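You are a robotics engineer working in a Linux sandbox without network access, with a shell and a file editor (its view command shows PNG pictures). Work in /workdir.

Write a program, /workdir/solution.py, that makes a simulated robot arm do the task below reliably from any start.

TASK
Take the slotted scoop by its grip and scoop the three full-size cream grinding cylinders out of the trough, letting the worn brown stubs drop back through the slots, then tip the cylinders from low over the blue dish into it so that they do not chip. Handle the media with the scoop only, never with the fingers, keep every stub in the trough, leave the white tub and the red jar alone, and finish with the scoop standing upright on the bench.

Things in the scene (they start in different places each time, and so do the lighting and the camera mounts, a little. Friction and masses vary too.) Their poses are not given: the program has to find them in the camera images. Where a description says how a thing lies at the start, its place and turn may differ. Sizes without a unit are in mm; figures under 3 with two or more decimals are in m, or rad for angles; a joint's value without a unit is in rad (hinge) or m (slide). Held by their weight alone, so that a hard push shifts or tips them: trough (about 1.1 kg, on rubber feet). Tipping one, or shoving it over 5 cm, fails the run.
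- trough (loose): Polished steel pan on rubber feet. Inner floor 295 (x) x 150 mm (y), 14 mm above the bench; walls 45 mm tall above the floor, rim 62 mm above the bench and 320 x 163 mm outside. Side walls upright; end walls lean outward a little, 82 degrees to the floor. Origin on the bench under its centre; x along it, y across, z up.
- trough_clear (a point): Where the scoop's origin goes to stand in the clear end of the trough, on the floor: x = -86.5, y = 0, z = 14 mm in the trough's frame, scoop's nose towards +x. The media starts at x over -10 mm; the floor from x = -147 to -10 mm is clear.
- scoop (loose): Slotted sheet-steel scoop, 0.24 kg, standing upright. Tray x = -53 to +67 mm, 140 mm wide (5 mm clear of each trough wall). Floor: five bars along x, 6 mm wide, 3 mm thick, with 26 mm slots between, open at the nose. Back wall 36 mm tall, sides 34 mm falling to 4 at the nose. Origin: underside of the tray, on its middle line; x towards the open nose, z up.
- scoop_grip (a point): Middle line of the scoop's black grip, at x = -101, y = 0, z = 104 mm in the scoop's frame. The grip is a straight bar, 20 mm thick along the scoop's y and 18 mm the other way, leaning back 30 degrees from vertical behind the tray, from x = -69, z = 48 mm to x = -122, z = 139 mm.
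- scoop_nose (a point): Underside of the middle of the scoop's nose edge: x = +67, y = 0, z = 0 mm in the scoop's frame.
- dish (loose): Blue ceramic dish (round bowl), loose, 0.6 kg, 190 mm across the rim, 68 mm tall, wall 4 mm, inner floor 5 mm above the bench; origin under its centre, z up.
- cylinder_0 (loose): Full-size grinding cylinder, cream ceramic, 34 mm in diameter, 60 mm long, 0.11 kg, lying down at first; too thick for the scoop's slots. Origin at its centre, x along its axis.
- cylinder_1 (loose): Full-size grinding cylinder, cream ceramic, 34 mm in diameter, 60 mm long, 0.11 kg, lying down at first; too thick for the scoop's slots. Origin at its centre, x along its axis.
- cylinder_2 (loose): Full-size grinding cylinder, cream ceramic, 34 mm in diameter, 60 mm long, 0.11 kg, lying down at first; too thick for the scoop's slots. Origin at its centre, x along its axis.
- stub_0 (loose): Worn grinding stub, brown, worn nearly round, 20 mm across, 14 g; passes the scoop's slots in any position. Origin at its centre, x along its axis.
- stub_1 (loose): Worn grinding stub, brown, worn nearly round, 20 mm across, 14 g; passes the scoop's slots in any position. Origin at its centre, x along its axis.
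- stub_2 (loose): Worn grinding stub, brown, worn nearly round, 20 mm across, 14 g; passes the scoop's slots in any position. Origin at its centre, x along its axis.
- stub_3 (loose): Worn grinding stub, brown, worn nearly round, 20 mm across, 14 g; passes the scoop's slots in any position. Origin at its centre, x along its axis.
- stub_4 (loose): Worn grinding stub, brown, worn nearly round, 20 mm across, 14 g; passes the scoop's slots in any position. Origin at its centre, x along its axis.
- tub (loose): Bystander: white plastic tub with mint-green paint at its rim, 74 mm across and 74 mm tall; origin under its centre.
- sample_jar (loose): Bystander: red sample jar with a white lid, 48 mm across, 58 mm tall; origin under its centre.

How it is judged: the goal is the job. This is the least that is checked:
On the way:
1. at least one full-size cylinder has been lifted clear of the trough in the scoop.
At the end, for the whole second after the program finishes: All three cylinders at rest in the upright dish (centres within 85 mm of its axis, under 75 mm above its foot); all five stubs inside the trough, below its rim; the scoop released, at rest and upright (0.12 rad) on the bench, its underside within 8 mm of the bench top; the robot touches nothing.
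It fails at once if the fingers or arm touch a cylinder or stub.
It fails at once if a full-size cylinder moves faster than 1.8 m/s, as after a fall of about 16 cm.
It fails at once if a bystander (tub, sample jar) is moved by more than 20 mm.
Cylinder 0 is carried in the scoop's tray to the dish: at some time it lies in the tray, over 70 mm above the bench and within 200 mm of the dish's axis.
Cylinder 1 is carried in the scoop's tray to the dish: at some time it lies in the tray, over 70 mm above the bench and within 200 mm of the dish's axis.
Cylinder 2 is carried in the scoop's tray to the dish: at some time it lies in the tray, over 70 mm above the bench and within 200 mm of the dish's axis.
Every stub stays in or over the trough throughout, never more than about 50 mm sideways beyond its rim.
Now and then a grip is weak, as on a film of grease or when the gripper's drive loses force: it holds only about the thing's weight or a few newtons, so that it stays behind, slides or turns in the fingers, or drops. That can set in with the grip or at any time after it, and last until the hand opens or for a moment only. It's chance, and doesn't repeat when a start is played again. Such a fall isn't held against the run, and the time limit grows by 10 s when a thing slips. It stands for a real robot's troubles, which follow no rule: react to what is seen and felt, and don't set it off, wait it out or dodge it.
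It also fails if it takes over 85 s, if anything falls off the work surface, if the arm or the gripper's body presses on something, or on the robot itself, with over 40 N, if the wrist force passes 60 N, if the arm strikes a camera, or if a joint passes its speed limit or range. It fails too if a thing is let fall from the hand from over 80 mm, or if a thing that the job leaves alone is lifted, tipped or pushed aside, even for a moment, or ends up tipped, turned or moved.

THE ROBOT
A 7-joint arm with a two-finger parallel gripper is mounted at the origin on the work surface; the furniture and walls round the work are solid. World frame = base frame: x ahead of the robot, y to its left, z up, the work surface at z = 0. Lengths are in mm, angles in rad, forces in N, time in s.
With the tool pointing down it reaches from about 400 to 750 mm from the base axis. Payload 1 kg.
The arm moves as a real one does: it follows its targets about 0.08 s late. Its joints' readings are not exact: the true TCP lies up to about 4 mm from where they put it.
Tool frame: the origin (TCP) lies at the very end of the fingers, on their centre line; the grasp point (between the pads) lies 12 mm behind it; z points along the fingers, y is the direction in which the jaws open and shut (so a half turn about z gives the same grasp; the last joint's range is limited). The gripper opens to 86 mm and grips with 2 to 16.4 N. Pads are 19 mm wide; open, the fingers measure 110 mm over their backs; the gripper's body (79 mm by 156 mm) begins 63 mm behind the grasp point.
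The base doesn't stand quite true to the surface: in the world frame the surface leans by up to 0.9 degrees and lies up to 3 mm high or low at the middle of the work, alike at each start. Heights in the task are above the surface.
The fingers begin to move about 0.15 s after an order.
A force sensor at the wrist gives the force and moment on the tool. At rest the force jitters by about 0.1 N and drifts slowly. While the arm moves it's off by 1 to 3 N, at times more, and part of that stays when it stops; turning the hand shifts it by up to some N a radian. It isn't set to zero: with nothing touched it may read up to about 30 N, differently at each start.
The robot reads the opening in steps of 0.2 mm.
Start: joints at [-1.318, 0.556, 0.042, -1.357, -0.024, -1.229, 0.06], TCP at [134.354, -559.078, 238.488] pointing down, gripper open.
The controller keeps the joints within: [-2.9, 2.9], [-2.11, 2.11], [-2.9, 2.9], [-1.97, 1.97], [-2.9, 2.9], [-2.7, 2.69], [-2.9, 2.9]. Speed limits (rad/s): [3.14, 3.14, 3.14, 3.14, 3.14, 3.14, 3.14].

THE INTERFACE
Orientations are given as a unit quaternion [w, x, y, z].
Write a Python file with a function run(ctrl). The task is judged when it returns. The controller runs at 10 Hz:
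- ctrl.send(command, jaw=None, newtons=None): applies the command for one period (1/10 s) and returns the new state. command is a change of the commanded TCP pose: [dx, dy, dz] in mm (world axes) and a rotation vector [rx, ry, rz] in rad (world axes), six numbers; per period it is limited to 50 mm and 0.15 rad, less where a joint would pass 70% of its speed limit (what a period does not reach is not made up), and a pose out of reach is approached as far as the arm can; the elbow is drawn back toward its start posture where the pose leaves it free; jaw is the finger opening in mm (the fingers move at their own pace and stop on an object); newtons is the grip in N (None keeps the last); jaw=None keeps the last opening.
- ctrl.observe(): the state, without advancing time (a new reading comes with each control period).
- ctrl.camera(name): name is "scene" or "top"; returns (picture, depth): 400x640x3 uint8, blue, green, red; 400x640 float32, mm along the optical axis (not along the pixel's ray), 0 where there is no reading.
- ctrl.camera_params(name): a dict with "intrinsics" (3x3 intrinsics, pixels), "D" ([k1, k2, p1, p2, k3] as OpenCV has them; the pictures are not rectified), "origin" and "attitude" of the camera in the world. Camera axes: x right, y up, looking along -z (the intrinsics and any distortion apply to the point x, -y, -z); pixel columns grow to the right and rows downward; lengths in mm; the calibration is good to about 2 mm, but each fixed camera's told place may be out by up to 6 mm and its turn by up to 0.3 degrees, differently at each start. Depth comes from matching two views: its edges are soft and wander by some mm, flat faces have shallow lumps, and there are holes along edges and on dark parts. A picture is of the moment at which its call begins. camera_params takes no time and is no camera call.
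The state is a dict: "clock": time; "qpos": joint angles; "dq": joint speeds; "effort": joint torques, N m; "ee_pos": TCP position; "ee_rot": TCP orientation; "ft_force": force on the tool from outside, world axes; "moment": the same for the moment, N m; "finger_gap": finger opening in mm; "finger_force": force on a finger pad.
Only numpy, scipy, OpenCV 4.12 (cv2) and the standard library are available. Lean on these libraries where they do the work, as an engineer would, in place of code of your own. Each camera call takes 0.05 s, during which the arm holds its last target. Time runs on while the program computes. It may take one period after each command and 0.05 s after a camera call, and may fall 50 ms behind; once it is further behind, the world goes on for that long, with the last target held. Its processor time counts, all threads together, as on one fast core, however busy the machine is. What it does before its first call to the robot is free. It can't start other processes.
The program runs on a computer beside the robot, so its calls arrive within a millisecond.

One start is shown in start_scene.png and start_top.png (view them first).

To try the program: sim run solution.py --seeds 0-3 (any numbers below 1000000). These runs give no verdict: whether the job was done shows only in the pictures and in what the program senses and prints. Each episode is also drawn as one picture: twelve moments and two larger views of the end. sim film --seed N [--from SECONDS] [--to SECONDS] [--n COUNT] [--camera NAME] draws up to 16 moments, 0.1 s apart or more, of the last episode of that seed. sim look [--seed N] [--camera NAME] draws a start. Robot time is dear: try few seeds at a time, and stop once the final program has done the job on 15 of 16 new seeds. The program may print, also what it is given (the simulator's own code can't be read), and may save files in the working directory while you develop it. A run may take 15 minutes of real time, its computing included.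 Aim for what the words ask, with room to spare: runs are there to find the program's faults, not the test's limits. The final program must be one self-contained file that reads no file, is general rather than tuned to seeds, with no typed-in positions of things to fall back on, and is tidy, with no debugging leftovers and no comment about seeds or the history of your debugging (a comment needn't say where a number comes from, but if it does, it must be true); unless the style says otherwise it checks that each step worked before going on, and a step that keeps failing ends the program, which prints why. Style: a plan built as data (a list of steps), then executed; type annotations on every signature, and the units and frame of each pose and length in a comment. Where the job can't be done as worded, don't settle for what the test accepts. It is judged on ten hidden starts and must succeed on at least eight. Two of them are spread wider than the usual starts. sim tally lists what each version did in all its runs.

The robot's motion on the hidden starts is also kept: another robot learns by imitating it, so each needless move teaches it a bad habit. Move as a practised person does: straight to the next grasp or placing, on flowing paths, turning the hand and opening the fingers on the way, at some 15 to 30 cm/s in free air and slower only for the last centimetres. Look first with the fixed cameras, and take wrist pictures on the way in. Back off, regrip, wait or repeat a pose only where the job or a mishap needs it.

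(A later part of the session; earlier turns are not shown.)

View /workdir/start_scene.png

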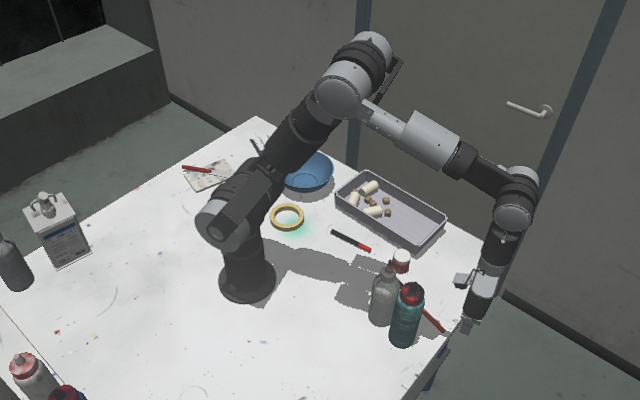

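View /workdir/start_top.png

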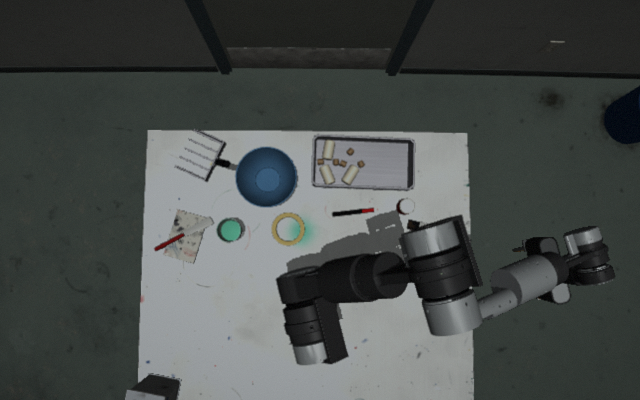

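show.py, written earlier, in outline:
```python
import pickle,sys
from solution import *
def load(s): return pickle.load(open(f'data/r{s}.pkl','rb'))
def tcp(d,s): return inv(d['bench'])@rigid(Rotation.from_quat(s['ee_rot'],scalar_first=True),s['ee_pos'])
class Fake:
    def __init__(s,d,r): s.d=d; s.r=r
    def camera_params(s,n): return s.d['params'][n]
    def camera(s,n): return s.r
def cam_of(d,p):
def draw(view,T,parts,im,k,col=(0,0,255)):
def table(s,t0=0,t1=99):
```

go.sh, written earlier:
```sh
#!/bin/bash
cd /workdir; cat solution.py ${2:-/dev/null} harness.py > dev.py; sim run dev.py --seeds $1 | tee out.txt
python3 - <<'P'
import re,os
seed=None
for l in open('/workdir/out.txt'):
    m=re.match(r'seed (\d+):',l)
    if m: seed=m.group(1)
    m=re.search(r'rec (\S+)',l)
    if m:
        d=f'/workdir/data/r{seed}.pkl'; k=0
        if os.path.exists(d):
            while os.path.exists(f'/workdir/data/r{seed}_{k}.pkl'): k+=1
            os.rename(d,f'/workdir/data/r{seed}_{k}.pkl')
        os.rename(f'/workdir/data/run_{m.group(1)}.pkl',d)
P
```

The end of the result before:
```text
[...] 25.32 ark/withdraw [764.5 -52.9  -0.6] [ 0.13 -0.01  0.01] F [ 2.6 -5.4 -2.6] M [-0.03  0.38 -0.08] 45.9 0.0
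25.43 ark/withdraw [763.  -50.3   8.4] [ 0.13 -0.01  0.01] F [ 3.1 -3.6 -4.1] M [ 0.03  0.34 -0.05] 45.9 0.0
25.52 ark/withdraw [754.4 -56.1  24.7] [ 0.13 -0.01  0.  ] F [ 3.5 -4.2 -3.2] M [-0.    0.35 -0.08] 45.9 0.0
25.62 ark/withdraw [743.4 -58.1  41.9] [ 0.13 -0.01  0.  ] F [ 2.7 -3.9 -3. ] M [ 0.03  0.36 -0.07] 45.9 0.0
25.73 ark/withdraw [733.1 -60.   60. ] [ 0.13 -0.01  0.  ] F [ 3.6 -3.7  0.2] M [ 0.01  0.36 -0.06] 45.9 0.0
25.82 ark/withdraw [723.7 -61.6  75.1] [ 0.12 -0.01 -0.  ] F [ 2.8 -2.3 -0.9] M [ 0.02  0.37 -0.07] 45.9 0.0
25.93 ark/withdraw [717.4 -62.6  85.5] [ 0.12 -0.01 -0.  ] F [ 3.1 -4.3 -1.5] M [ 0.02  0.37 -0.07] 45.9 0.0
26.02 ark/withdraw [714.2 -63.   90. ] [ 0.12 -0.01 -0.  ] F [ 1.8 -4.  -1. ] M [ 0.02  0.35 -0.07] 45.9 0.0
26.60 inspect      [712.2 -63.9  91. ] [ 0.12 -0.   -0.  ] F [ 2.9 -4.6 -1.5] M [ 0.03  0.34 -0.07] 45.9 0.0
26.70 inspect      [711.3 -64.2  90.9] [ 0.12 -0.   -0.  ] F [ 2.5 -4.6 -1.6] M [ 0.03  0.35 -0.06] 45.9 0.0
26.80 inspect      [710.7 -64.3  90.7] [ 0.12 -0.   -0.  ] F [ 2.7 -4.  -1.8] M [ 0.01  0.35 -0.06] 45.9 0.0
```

```bash
cd /workdir && cat > inj_base.py <<'E'

# ---- fault injection (development only) ----
import sys as _s
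_inner=run
class _Weak:
    """weak grip from `delay` ticks into the step `where`, for `ticks` ticks or until the hand opens"""
    def __init__(s,c,where,delay,ticks,hide,n): s.c=c; s.where=where; s.delay=delay; s.ticks=ticks; s.hide=hide; s.n=n; s.k=0; s.done=False; s.on=False
    def __getattr__(s,a): return getattr(s.c,a)
    def send(s,cmd,jaw=None,newtons=None):
        f=_s._getframe(1); names=[]
        while f: names.append(f.f_code.co_name); f=f.f_back
        if not s.done and not s.on and s.where in names:
            s.k+=1
            if s.k>s.delay: s.on=True; print('WEAK on at %.1f'%s.c.observe()['clock'])
        if s.on:
            s.ticks-=1
            if s.ticks<0 or jaw>25: s.on=False; s.done=True; print('WEAK off at %.1f'%s.c.observe()['clock'])
        st=s.c.send(cmd,jaw,s.n if s.on else newtons)
        if s.on and s.hide and st['finger_force']>0.5: st=dict(st,finger_force=16.4)
        return st
def run(ctrl):
    _inner(_Weak(ctrl,*CASE))
E
inj(){ (cat inj_base.py; echo "CASE=$2") > inj.py; ./go.sh $1 inj.py; }
declare -f inj > inj.sh
inj 3 "('close_jaws',0,999,True,2.0)"; inj 4 "('sweep',10,999,False,2.0)"; ls -t pics | head -3
```

```text
seed 3: ran (26.6 s, 2.0 s of it while the program computed)
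  peaks : {'wrist_N': 12.65, 'joint_speed': 0.31}
    WEAK on at 4.0
    5.0 s, enter the trough: the grip gave way
    WEAK off at 6.2
    13.6 s, enter the trough: the scoop caught on the trough's rim
    14.7 s, enter the trough: the scoop caught on the trough's rim
    15.3 s, enter the trough: the scoop caught on the trough's rim
    15.9 s, enter the trough: the scoop landed short of the trough's floor
    25.2 s, enter the trough: the grip gave way
    Giving up: could not enter the trough.
    lean 0.14 floor 14.0 wall 147.5 lane 0.0 rec 2220_202_14142 gap 17.9..29.6 q4 -1.93..-0.67 q7 -0.72..0.06 q3 0.04..0.37
1 run
seed 4: ran (36.52 s, 1.52 s of it while the program computed)
  peaks : {'wrist_N': 6.89, 'joint_speed': 0.59}
    WEAK on at 9.9
    10.0 s, sweep to the end wall: the grip gave way
    WEAK off at 11.0
    17.0 s, grasp the scoop: the jaws did not close firmly on the grip
    Done: the load is in the dish and the scoop stands on the bench.
    lean 0.00 floor 14.0 wall 145.3 lane 0.0 rec 2226_261_13869 gap 17.9..19.4 q4 -1.92..-0.46 q7 -0.80..0.78 q3 -0.05..0.50
1 run
film_33_4.png
film_32_3.png
film_31_14.png
```

```bash
cd /workdir && sim film --seed 3 --from 4 --to 19 --n 16; sim film --seed 4 --from 9.5 --to 24 --n 16; python3 -c "
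from show import *
table(3,3.8,16.5)"
```

```text
picture: /workdir/pics/part_3_3.png
picture: /workdir/pics/part_4_4.png
3.83 grasp        [381.4 -20.6   5.9] [-0.37 -0.    0.  ] F [ 0.4 -2.4  0.1] M [-0.02  0.29 -0.  ] 45.9 0.0
3.92 grasp        [383.8 -20.3   1.4] [-0.37 -0.    0.  ] F [ 0.7 -2.4  0.8] M [-0.02  0.3  -0.01] 45.9 0.0
4.03 grasp        [384.7 -20.5  -0.5] [-0.37  0.    0.  ] F [ 0.  -2.3  0.3] M [-0.04  0.3  -0.01] 45.9 0.0
4.12 p/close_jaws [385.  -20.1  -1. ] [-0.37  0.    0.  ] F [ 0.  -1.7  0.7] M [-0.02  0.3  -0.  ] 45.9 0.0
4.22 p/close_jaws [384.8 -19.9  -1.2] [-0.37  0.    0.  ] F [ 0.1 -2.   0.8] M [-0.02  0.3  -0.  ] 42.0 0.0
4.33 p/close_jaws [385.1 -19.3  -1.4] [-0.37  0.    0.  ] F [-0.2 -1.9  0.2] M [-0.03  0.3   0.  ] 26.3 0.0
4.42 p/close_jaws [385.6 -18.4  -1.5] [-0.37  0.    0.  ] F [ 0.1 -1.2 -0.5] M [-0.    0.39  0.02] 18.1 2.0
4.53 p/close_jaws [385.5 -19.6  -0.9] [-0.37  0.    0.  ] F [ 0.2 -1.3 -0.6] M [0.03 0.44 0.06] 18.1 2.0
4.62 enter        [385.4 -20.7  -0.2] [-0.37  0.    0.  ] F [ 0.4 -1.4 -0.9] M [0.03 0.46 0.04] 18.1 2.0
4.72 enter        [385.9 -20.5   0.8] [-0.37 -0.    0.  ] F [ 0.6 -1.8 -1.4] M [-0.01  0.47  0.02] 18.2 2.0
4.83 enter        [386.7 -19.    4.8] [-0.36 -0.    0.01] F [ 1.3 -1.5 -3.1] M [ 0.    0.53 -0.  ] 18.6 2.0
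4.92 enter        [386.2 -20.6  17. ] [-0.37 -0.    0.  ] F [ 0.1 -2.8 -3.8] M [ 0.    0.55 -0.01] 20.3 2.1
5.03 enter        [386.3 -22.4  34.1] [-0.37 -0.    0.  ] F [-0.2 -3.4 -2.7] M [ 0.04  0.61 -0.  ] 25.6 1.8
5.12 recover      [384.5 -26.5  45.5] [-0.37 -0.   -0.01] F [-1.7 -2.8  2.5] M [-0.02  0.53 -0.04] 29.6 1.8
5.22 recover      [384.9 -23.5  37.3] [-0.37 -0.   -0.  ] F [-0.7 -0.3 -3.5] M [0.21 0.56 0.08] 24.6 1.8
5.33 recover      [384.3 -26.3  36.9] [-0.37 -0.   -0.01] F [-0.9 -3.2 -0.6] M [-0.05  0.63 -0.05] 24.9 1.8
5.42 ver/let_down [385.2 -24.7  35.6] [-0.37 -0.   -0.  ] F [-0.  -1.9 -1.3] M [ 0.07  0.54 -0.  ] 24.4 1.8
5.53 ver/let_down [385.5 -24.2  34.1] [-0.37 -0.   -0.  ] F [ 0.1 -1.7 -1.5] M [0.08 0.53 0.02] 23.7 1.8
5.62 ver/let_down [385.9 -23.5  31. ] [-0.37 -0.   -0.  ] F [-0.2 -2.1 -1. ] M [0.05 0.54 0.01] 22.5 1.8
5.72 ver/let_down [386.3 -22.8  26.7] [-0.37 -0.    0.  ] F [-0.1 -1.5  0.4] M [ 0.01  0.49 -0.01] 21.3 1.8
5.83 ver/let_down [386.5 -22.2  21.4] [-0.37 -0.    0.  ] F [-0.3 -2.3 -1.1] M [ 0.01  0.48 -0.01] 20.1 1.9
5.92 ver/let_down [386.7 -21.8  16. ] [-0.37 -0.    0.  ] F [ 0.7 -0.7 -1. ] M [ 0.02  0.47 -0.  ] 19.3 1.9
6.03 ver/let_down [386.6 -21.7  10.8] [-0.37 -0.    0.  ] F [-0.2 -1.1 -1. ] M [0.02 0.46 0.01] 18.6 1.9
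6.12 ver/let_down [386.7 -21.7   5.8] [-0.37 -0.    0.  ] F [-0.9 -1.7 -1. ] M [-0.    0.44  0.03] 18.1 2.0
6.22 ver/let_down [386.9 -22.1   3. ] [-0.37 -0.    0.  ] F [-0.9 -0.3  4.3] M [0.05 0.01 0.06] 18.1 2.0
6.33 er/open_jaws [386.9 -22.2   3.1] [-0.37 -0.01  0.  ] F [-2.5 -0.4 13.3] M [ 0.   -0.75  0.19] 17.9 16.4
6.42 er/open_jaws [386.9 -21.7   1.1] [-0.37 -0.    0.  ] F [-1.3 -1.8 -0. ] M [-0.05  0.33 -0.01] 21.8 0.3
6.53 er/open_jaws [387.1 -22.2   1.7] [-0.37 -0.    0.  ] F [ 0.1 -1.2  1.2] M [-0.04  0.26 -0.02] 37.7 0.0
6.62 er/open_jaws [388.  -19.7   1. ] [-0.37 -0.    0.01] F [ 1.2 -1.1  0.5] M [0.05 0.29 0.04] 54.7 0.0
6.72 ver/withdraw [387.5 -20.3   1.8] [-0.37 -0.    0.01] F [ 0.5 -3.   0.5] M [-0.06  0.3  -0.03] 59.3 0.0
6.83 ver/withdraw [388.2 -16.9   4.4] [-0.37 -0.01  0.01] F [ 0. -1. -1.] M [0.02 0.32 0.02] 59.9 0.0
6.92 ver/withdraw [385.  -19.1  14.5] [-0.36 -0.01  0.01] F [ 1.  -2.4  0. ] M [-0.02  0.27 -0.01] 60.0 0.0
7.03 ver/withdraw [374.8 -20.6  28.4] [-0.36 -0.01  0.  ] F [-1.3 -3.7 -0.2] M [-0.03  0.32 -0.01] 60.0 0.0
7.12 ver/withdraw [364.5 -20.3  45.2] [-0.36 -0.01  0.  ] F [ 0.4 -3.3 -1.5] M [-0.02  0.3   0.  ] 60.0 0.0
7.22 ver/withdraw [352.8 -20.5  62.6] [-0.36 -0.01  0.  ] F [-0.2 -3.   0.1] M [-0.02  0.31 -0.  ] 60.0 0.0
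7.33 ver/withdraw [343.2 -20.4  77.4] [-0.37 -0.01 -0.  ] F [-1.2 -1.5  1.4] M [-0.02  0.3  -0.01] 60.0 0.0
7.42 ver/withdraw [336.4 -20.4  87.4] [-0.37 -0.01 -0.  ] F [ 0.3 -2.   0.5] M [-0.01  0.31 -0.01] 60.0 0.0
7.53 ver/withdraw [333.  -20.1  91.9] [-0.37 -0.   -0.  ] F [-0.3 -2.7  0.3] M [-0.02  0.3  -0.01] 60.0 0.0
8.82 grasp        [333.1 -10.7  93.7] [-0.34 -0.    0.05] F [ 0.3 -2.  -0.1] M [-0.03  0.3  -0.01] 60.0 0.0
8.92 grasp        [330.8 -11.3  94.2] [-0.35 -0.    0.05] F [-0.3 -2.1  0.3] M [-0.02  0.3  -0.  ] 56.1 0.0
9.02 grasp        [326.4 -14.9  93.8] [-0.36  0.01  0.05] F [ 0.2 -2.5  0.1] M [-0.01  0.29 -0.  ] 47.3 0.0
9.12 grasp        [324.3 -19.2  90.6] [-0.38  0.01  0.04] F [-1.  -2.9  0.9] M [-0.01  0.31 -0.01] 46.1 0.0
9.22 grasp        [330.6 -19.8  84.1] [-0.38  0.01  0.04] F [ 0.5 -1.5  1.5] M [0.02 0.27 0.01] 46.1 0.0
9.32 grasp        [336.8 -21.3  73.3] [-0.39  0.02  0.04] F [-1.2 -1.3  0.7] M [0.   0.27 0.  ] 45.9 0.0
9.42 grasp        [342.5 -21.4  60. ] [-0.39  0.02  0.04] F [ 0.7 -0.4  1. ] M [-0.    0.29  0.  ] 45.9 0.0
9.52 grasp        [348.9 -21.9  47.5] [-0.39  0.02  0.04] F [-0.9 -2.   1.2] M [ 0.01  0.3  -0.  ] 45.9 0.0
9.62 grasp        [356.1 -22.5  36.3] [-0.39  0.02  0.04] F [-0.1 -1.4  0.9] M [ 0.    0.29 -0.  ] 45.9 0.0
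9.72 grasp        [363.1 -22.8  26.1] [-0.39  0.02  0.04] F [-0.6 -2.   0.3] M [-0.01  0.3  -0.01] 45.9 0.0
9.82 grasp        [370.7 -21.9  17. ] [-0.38  0.01  0.05] F [ 0.5 -2.2  0.6] M [-0.    0.28  0.  ] 45.9 0.0
9.92 grasp        [375.7 -21.5   9.9] [-0.38  0.01  0.05] F [ 0.3 -2.   0.6] M [-0.    0.29 -0.  ] 45.9 0.0
10.02 grasp        [379.  -21.3   5.4] [-0.38  0.01  0.05] F [ 0.8 -1.7 -0.3] M [-0.01  0.28  0.  ] 45.9 0.0
10.12 grasp        [380.  -21.5   3.6] [-0.38  0.01  0.05] F [ 0.4 -1.7  0.2] M [0.   0.29 0.  ] 45.9 0.0
10.22 p/close_jaws [380.1 -21.9   3.4] [-0.38  0.01  0.05] F [-0.1 -1.9  0.5] M [-0.    0.29 -0.  ] 45.9 0.0
10.32 p/close_jaws [380.1 -21.9   3.3] [-0.38  0.01  0.05] F [-0.4 -1.8  0.4] M [-0.    0.3  -0.01] 42.0 0.0
10.42 p/close_jaws [380.2 -21.9   3.5] [-0.38  0.01  0.05] F [-0.9 -1.4  0.5] M [-0.08  0.13 -0.03] 26.3 0.9
10.52 p/close_jaws [381.3 -22.    4.3] [-0.38  0.01  0.05] F [ 0.2 -1.4  4.2] M [-0.15 -0.17  0.03] 18.4 16.1
10.62 p/close_jaws [381.2 -22.    4.3] [-0.38  0.01  0.05] F [ 0.7 -1.8  3.3] M [-0.17 -0.22  0.02] 18.4 16.1
10.72 enter        [381.4 -22.2   3.8] [-0.38  0.01  0.05] F [-0.2 -3.1  0.6] M [-0.21 -0.03 -0.06] 18.1 10.4
10.82 enter        [380.5 -21.9   3.7] [-0.38  0.01  0.05] F [ 0.5 -2.3 -0.6] M [-0.13  0.21 -0.04] 18.1 10.0
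10.92 enter        [379.5 -19.5   8.2] [-0.38  0.01  0.05] F [-0.6 -1.5 -1. ] M [ 0.02  0.39 -0.02] 17.9 10.0
11.02 enter        [378.  -18.6  18.6] [-0.39  0.01  0.05] F [-0.6 -1.9 -2.8] M [ 0.05  0.79 -0.09] 17.9 16.4
11.12 enter        [378.4 -19.6  35.4] [-0.38  0.01  0.04] F [ 0.8 -2.4 -3.1] M [0.1  0.65 0.01] 17.9 16.4
11.22 enter        [377.7 -20.7  53.6] [-0.38  0.01  0.03] F [ 0.2 -1.6 -0.1] M [ 0.1   0.64 -0.01] 17.9 16.4
11.32 enter        [376.9 -19.9  71.2] [-0.38  0.01  0.02] F [ 0.5 -0.3 -1.9] M [0.16 0.6  0.02] 17.9 16.4
11.42 enter        [373.5 -19.   86.2] [-0.37  0.01  0.01] F [ 1.7 -2.1 -0.7] M [0.17 0.41 0.06] 17.9 16.4
11.52 enter        [359.5 -18.8  94.9] [-0.35  0.01  0.  ] F [ 1.7 -1.4 -1.3] M [0.17 0.51 0.05] 17.9 16.4
11.62 enter        [337.5 -19.1 101.3] [-0.34  0.02 -0.01] F [ 1.  -2.1 -1.1] M [0.16 0.5  0.05] 17.9 16.4
11.72 enter        [312.1 -19.1 101.9] [-0.31  0.03 -0.01] F [ 1.4 -1.4 -2.1] M [0.1  0.61 0.01] 17.9 16.4
11.82 enter        [285.1 -17.4 101. ] [-0.29  0.04 -0.01] F [ 0.  -1.2 -4. ] M [ 0.07  0.61 -0.01] 17.9 16.4
11.92 enter        [257.3 -15.6 100.2] [-0.27  0.05 -0.01] F [ 0.3 -3.3 -0.7] M [0.06 0.59 0.  ] 17.9 16.4
12.02 enter        [229.9 -13.7  99.6] [-0.25  0.07 -0.01] F [-0.9 -2.7 -2.7] M [0.06 0.64 0.01] 17.9 16.4
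12.12 enter        [205.1 -12.4  99.6] [-0.22  0.07 -0.01] F [ 0.8 -2.1 -0.4] M [0.02 0.57 0.  ] 17.9 16.4
12.22 enter        [179.5 -11.   99.3] [-0.2   0.08 -0.01] F [-0.9 -0.6 -0.3] M [0.02 0.57 0.  ] 17.9 16.4
12.32 enter        [153.8  -9.5  99.1] [-0.17  0.09 -0.01] F [ 0.7 -0.9 -1.7] M [-0.01  0.57  0.  ] 17.9 16.4
12.42 enter        [128.3  -8.2  99. ] [-0.15  0.1  -0.01] F [ 0.8 -2.4 -2.8] M [-0.03  0.55  0.  ] 17.9 16.4
12.52 enter        [102.7  -6.8  98.9] [-0.12  0.11 -0.  ] F [-1.3 -1.7 -1.1] M [-0.04  0.53  0.  ] 17.9 16.4
12.62 enter        [77.  -5.4 98.7] [-0.09  0.12 -0.  ] F [ 0.1 -2.5 -1.9] M [-0.06  0.53  0.01] 17.9 16.4
12.72 enter        [51.3 -4.  98.7] [-0.07  0.13 -0.  ] F [ 2.6 -2.2 -1. ] M [-0.07  0.51  0.01] 17.9 16.4
12.82 enter        [25.9 -3.1 98. ] [-0.04  0.14 -0.  ] F [-1.  -0.8 -2.4] M [-0.12  0.55 -0.01] 17.9 16.4
12.92 enter        [ 4.2 -1.9 96.3] [-0.02  0.15  0.  ] F [ 0.  -4.1 -2.2] M [-0.16  0.6  -0.01] 17.9 16.4
13.02 enter        [-10.7  -1.3  93. ] [-0.01  0.16  0.  ] F [-0.8 -2.9 -1.9] M [-0.2   0.63 -0.02] 17.9 16.4
13.12 enter        [-16.8  -0.5  89. ] [-0.    0.16  0.  ] F [-1.1 -1.4 -2. ] M [-0.13  0.57  0.  ] 17.9 16.4
13.22 enter        [-17.   -0.2  85.4] [0.   0.16 0.  ] F [ 0.6 -0.5 -2.1] M [-0.04  0.39  0.05] 17.9 16.4
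13.32 enter        [-20.6  -3.9  80.5] [-0.    0.16 -0.01] F [-1.4 -1.8 -0.8] M [-0.26  0.57 -0.06] 17.9 16.4
13.42 enter        [-20.3  -2.1  74.6] [ 0.    0.16 -0.  ] F [-0.6 -0.9 -1.1] M [-0.09  0.48  0.01] 17.9 16.4
13.52 enter        [-18.4  -0.4  69.4] [ 0.    0.16 -0.  ] F [-0.4 -0.8  1.7] M [-0.11 -0.22  0.12] 17.9 16.5
13.62 enter        [-19.    0.5  66.9] [ 0.    0.15 -0.  ] F [-1.8 -0.5  2. ] M [-0.09 -0.31  0.18] 18.1 16.7
13.72 enter        [-18.    0.5  68.2] [ 0.    0.15 -0.  ] F [-0.3 -1.3  1.2] M [-0.24 -0.17  0.06] 18.1 16.5
13.82 enter        [-18.    0.5  68.2] [ 0.    0.15 -0.  ] F [-0.8 -1.3  1.8] M [-0.22 -0.15  0.08] 18.1 16.5
13.92 enter        [-18.2   0.8  67.5] [ 0.    0.15 -0.  ] F [-0.5 -1.2  2. ] M [-0.21 -0.25  0.1 ] 18.1 16.6
14.02 enter        [-18.3   1.1  66.4] [ 0.    0.16 -0.  ] F [-1.2 -0.2  4.2] M [-0.09 -0.26  0.17] 18.1 16.7
14.12 enter        [-18.4   2.3  63.4] [ 0.    0.16 -0.  ] F [-1.   0.8  4.3] M [-0.04 -0.29  0.22] 18.4 16.8
14.22 enter        [-19.6   4.5  58.3] [-0.    0.16  0.  ] F [-2.3  0.3  4.3] M [-0.01 -0.3   0.26] 18.9 17.0
14.32 enter        [-20.6   5.3  54.6] [-0.    0.17 -0.  ] F [-2.   0.3  5.2] M [ 0.08 -0.33  0.32] 19.3 17.3
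14.42 enter        [-20.4   4.8  50.5] [-0.    0.17 -0.  ] F [-2.   0.6  5.7] M [ 0.13 -0.41  0.34] 19.8 17.7
14.52 enter        [-18.6   5.8  46.9] [-0.    0.16 -0.  ] F [-0.7  1.5  3.4] M [ 0.08 -0.51  0.37] 20.3 17.9
14.62 enter        [-17.    5.8  49.4] [0.   0.16 0.  ] F [-0.8 -0.1  3.3] M [-0.03 -0.37  0.2 ] 20.0 16.7
14.72 enter        [-16.3   6.5  51.7] [-0.    0.16  0.01] F [ 1.2 -0.2  0.2] M [-0.24 -0.36  0.05] 19.8 16.0
14.82 enter        [-19.1   6.2  58.1] [-0.    0.16  0.  ] F [-0.3 -0.8 -0.8] M [0.02 0.32 0.19] 18.9 15.5
14.92 enter        [-20.7   5.1  66.2] [-0.01  0.17  0.  ] F [-0.8 -0.7 -1.6] M [-0.01  0.31  0.06] 18.1 16.0
15.02 enter        [-21.2   3.6  69.8] [-0.01  0.17 -0.  ] F [-0.8 -1.3 -2. ] M [-0.19  0.47 -0.01] 17.9 16.4
15.12 enter        [-21.5   4.3  69.5] [-0.01  0.17 -0.  ] F [-0.6 -3.1 -1.1] M [-0.23  0.51 -0.06] 17.9 16.4
15.22 enter        [-20.4   6.6  66.4] [-0.    0.16 -0.01] F [-0.3 -1.4  1.1] M [-0.31 -0.01 -0.04] 17.9 16.4
15.32 enter        [-19.1   6.1  63.4] [-0.    0.16 -0.01] F [ 0.4 -2.4 -1.8] M [-0.57  0.29 -0.22] 17.9 16.4
15.42 enter        [-18.2   9.2  67.3] [ 0.    0.16 -0.  ] F [ 1.4 -2.2 -1.8] M [-0.09  0.35  0.01] 17.9 16.4
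15.52 enter        [-19.8  10.   69. ] [ 0.    0.16 -0.  ] F [-0.3 -2.7 -2.4] M [-0.19  0.52 -0.04] 17.9 16.4
15.62 enter        [-19.5  10.4  70.5] [ 0.    0.16 -0.  ] F [ 0.7 -2.1 -1.8] M [-0.09  0.45  0.01] 17.9 16.4
15.72 enter        [-19.7   9.8  70.2] [ 0.    0.16 -0.01] F [-0.3 -2.4 -1.1] M [-0.08  0.45 -0.  ] 17.9 16.4
15.82 enter        [-17.6  10.7  65.6] [ 0.    0.16 -0.01] F [-0.8 -0.8 -0.5] M [-0.23  0.15 -0.02] 17.9 16.4
15.92 enter        [-16.3  10.5  64.6] [ 0.    0.16 -0.01] F [-0.5 -1.7  0.2] M [-0.27  0.04 -0.01] 17.9 16.4
16.02 recover      [-15.5  12.   66.2] [ 0.    0.16 -0.  ] F [-0.6 -1.7 -2. ] M [-0.21  0.32 -0.05] 17.9 16.4
16.12 recover      [-15.9  13.3  68.8] [ 0.    0.15 -0.  ] F [ 0.2 -1.  -3. ] M [-0.14  0.46 -0.02] 17.9 16.4
16.22 recover      [-16.8  13.2  73.1] [ 0.    0.16 -0.  ] F [-0.1 -2.6 -1. ] M [-0.11  0.43 -0.01] 17.9 16.4
16.32 recover      [-18.   12.9  76.3] [-0.    0.16 -0.  ] F [-0.4 -2.  -1.8] M [-0.14  0.45 -0.01] 17.9 16.4
16.42 recover      [-18.6  14.1  78.9] [-0.    0.16  0.  ] F [-0.3 -0.2 -1.6] M [-0.08  0.47 -0.  ] 17.9 16.4
```

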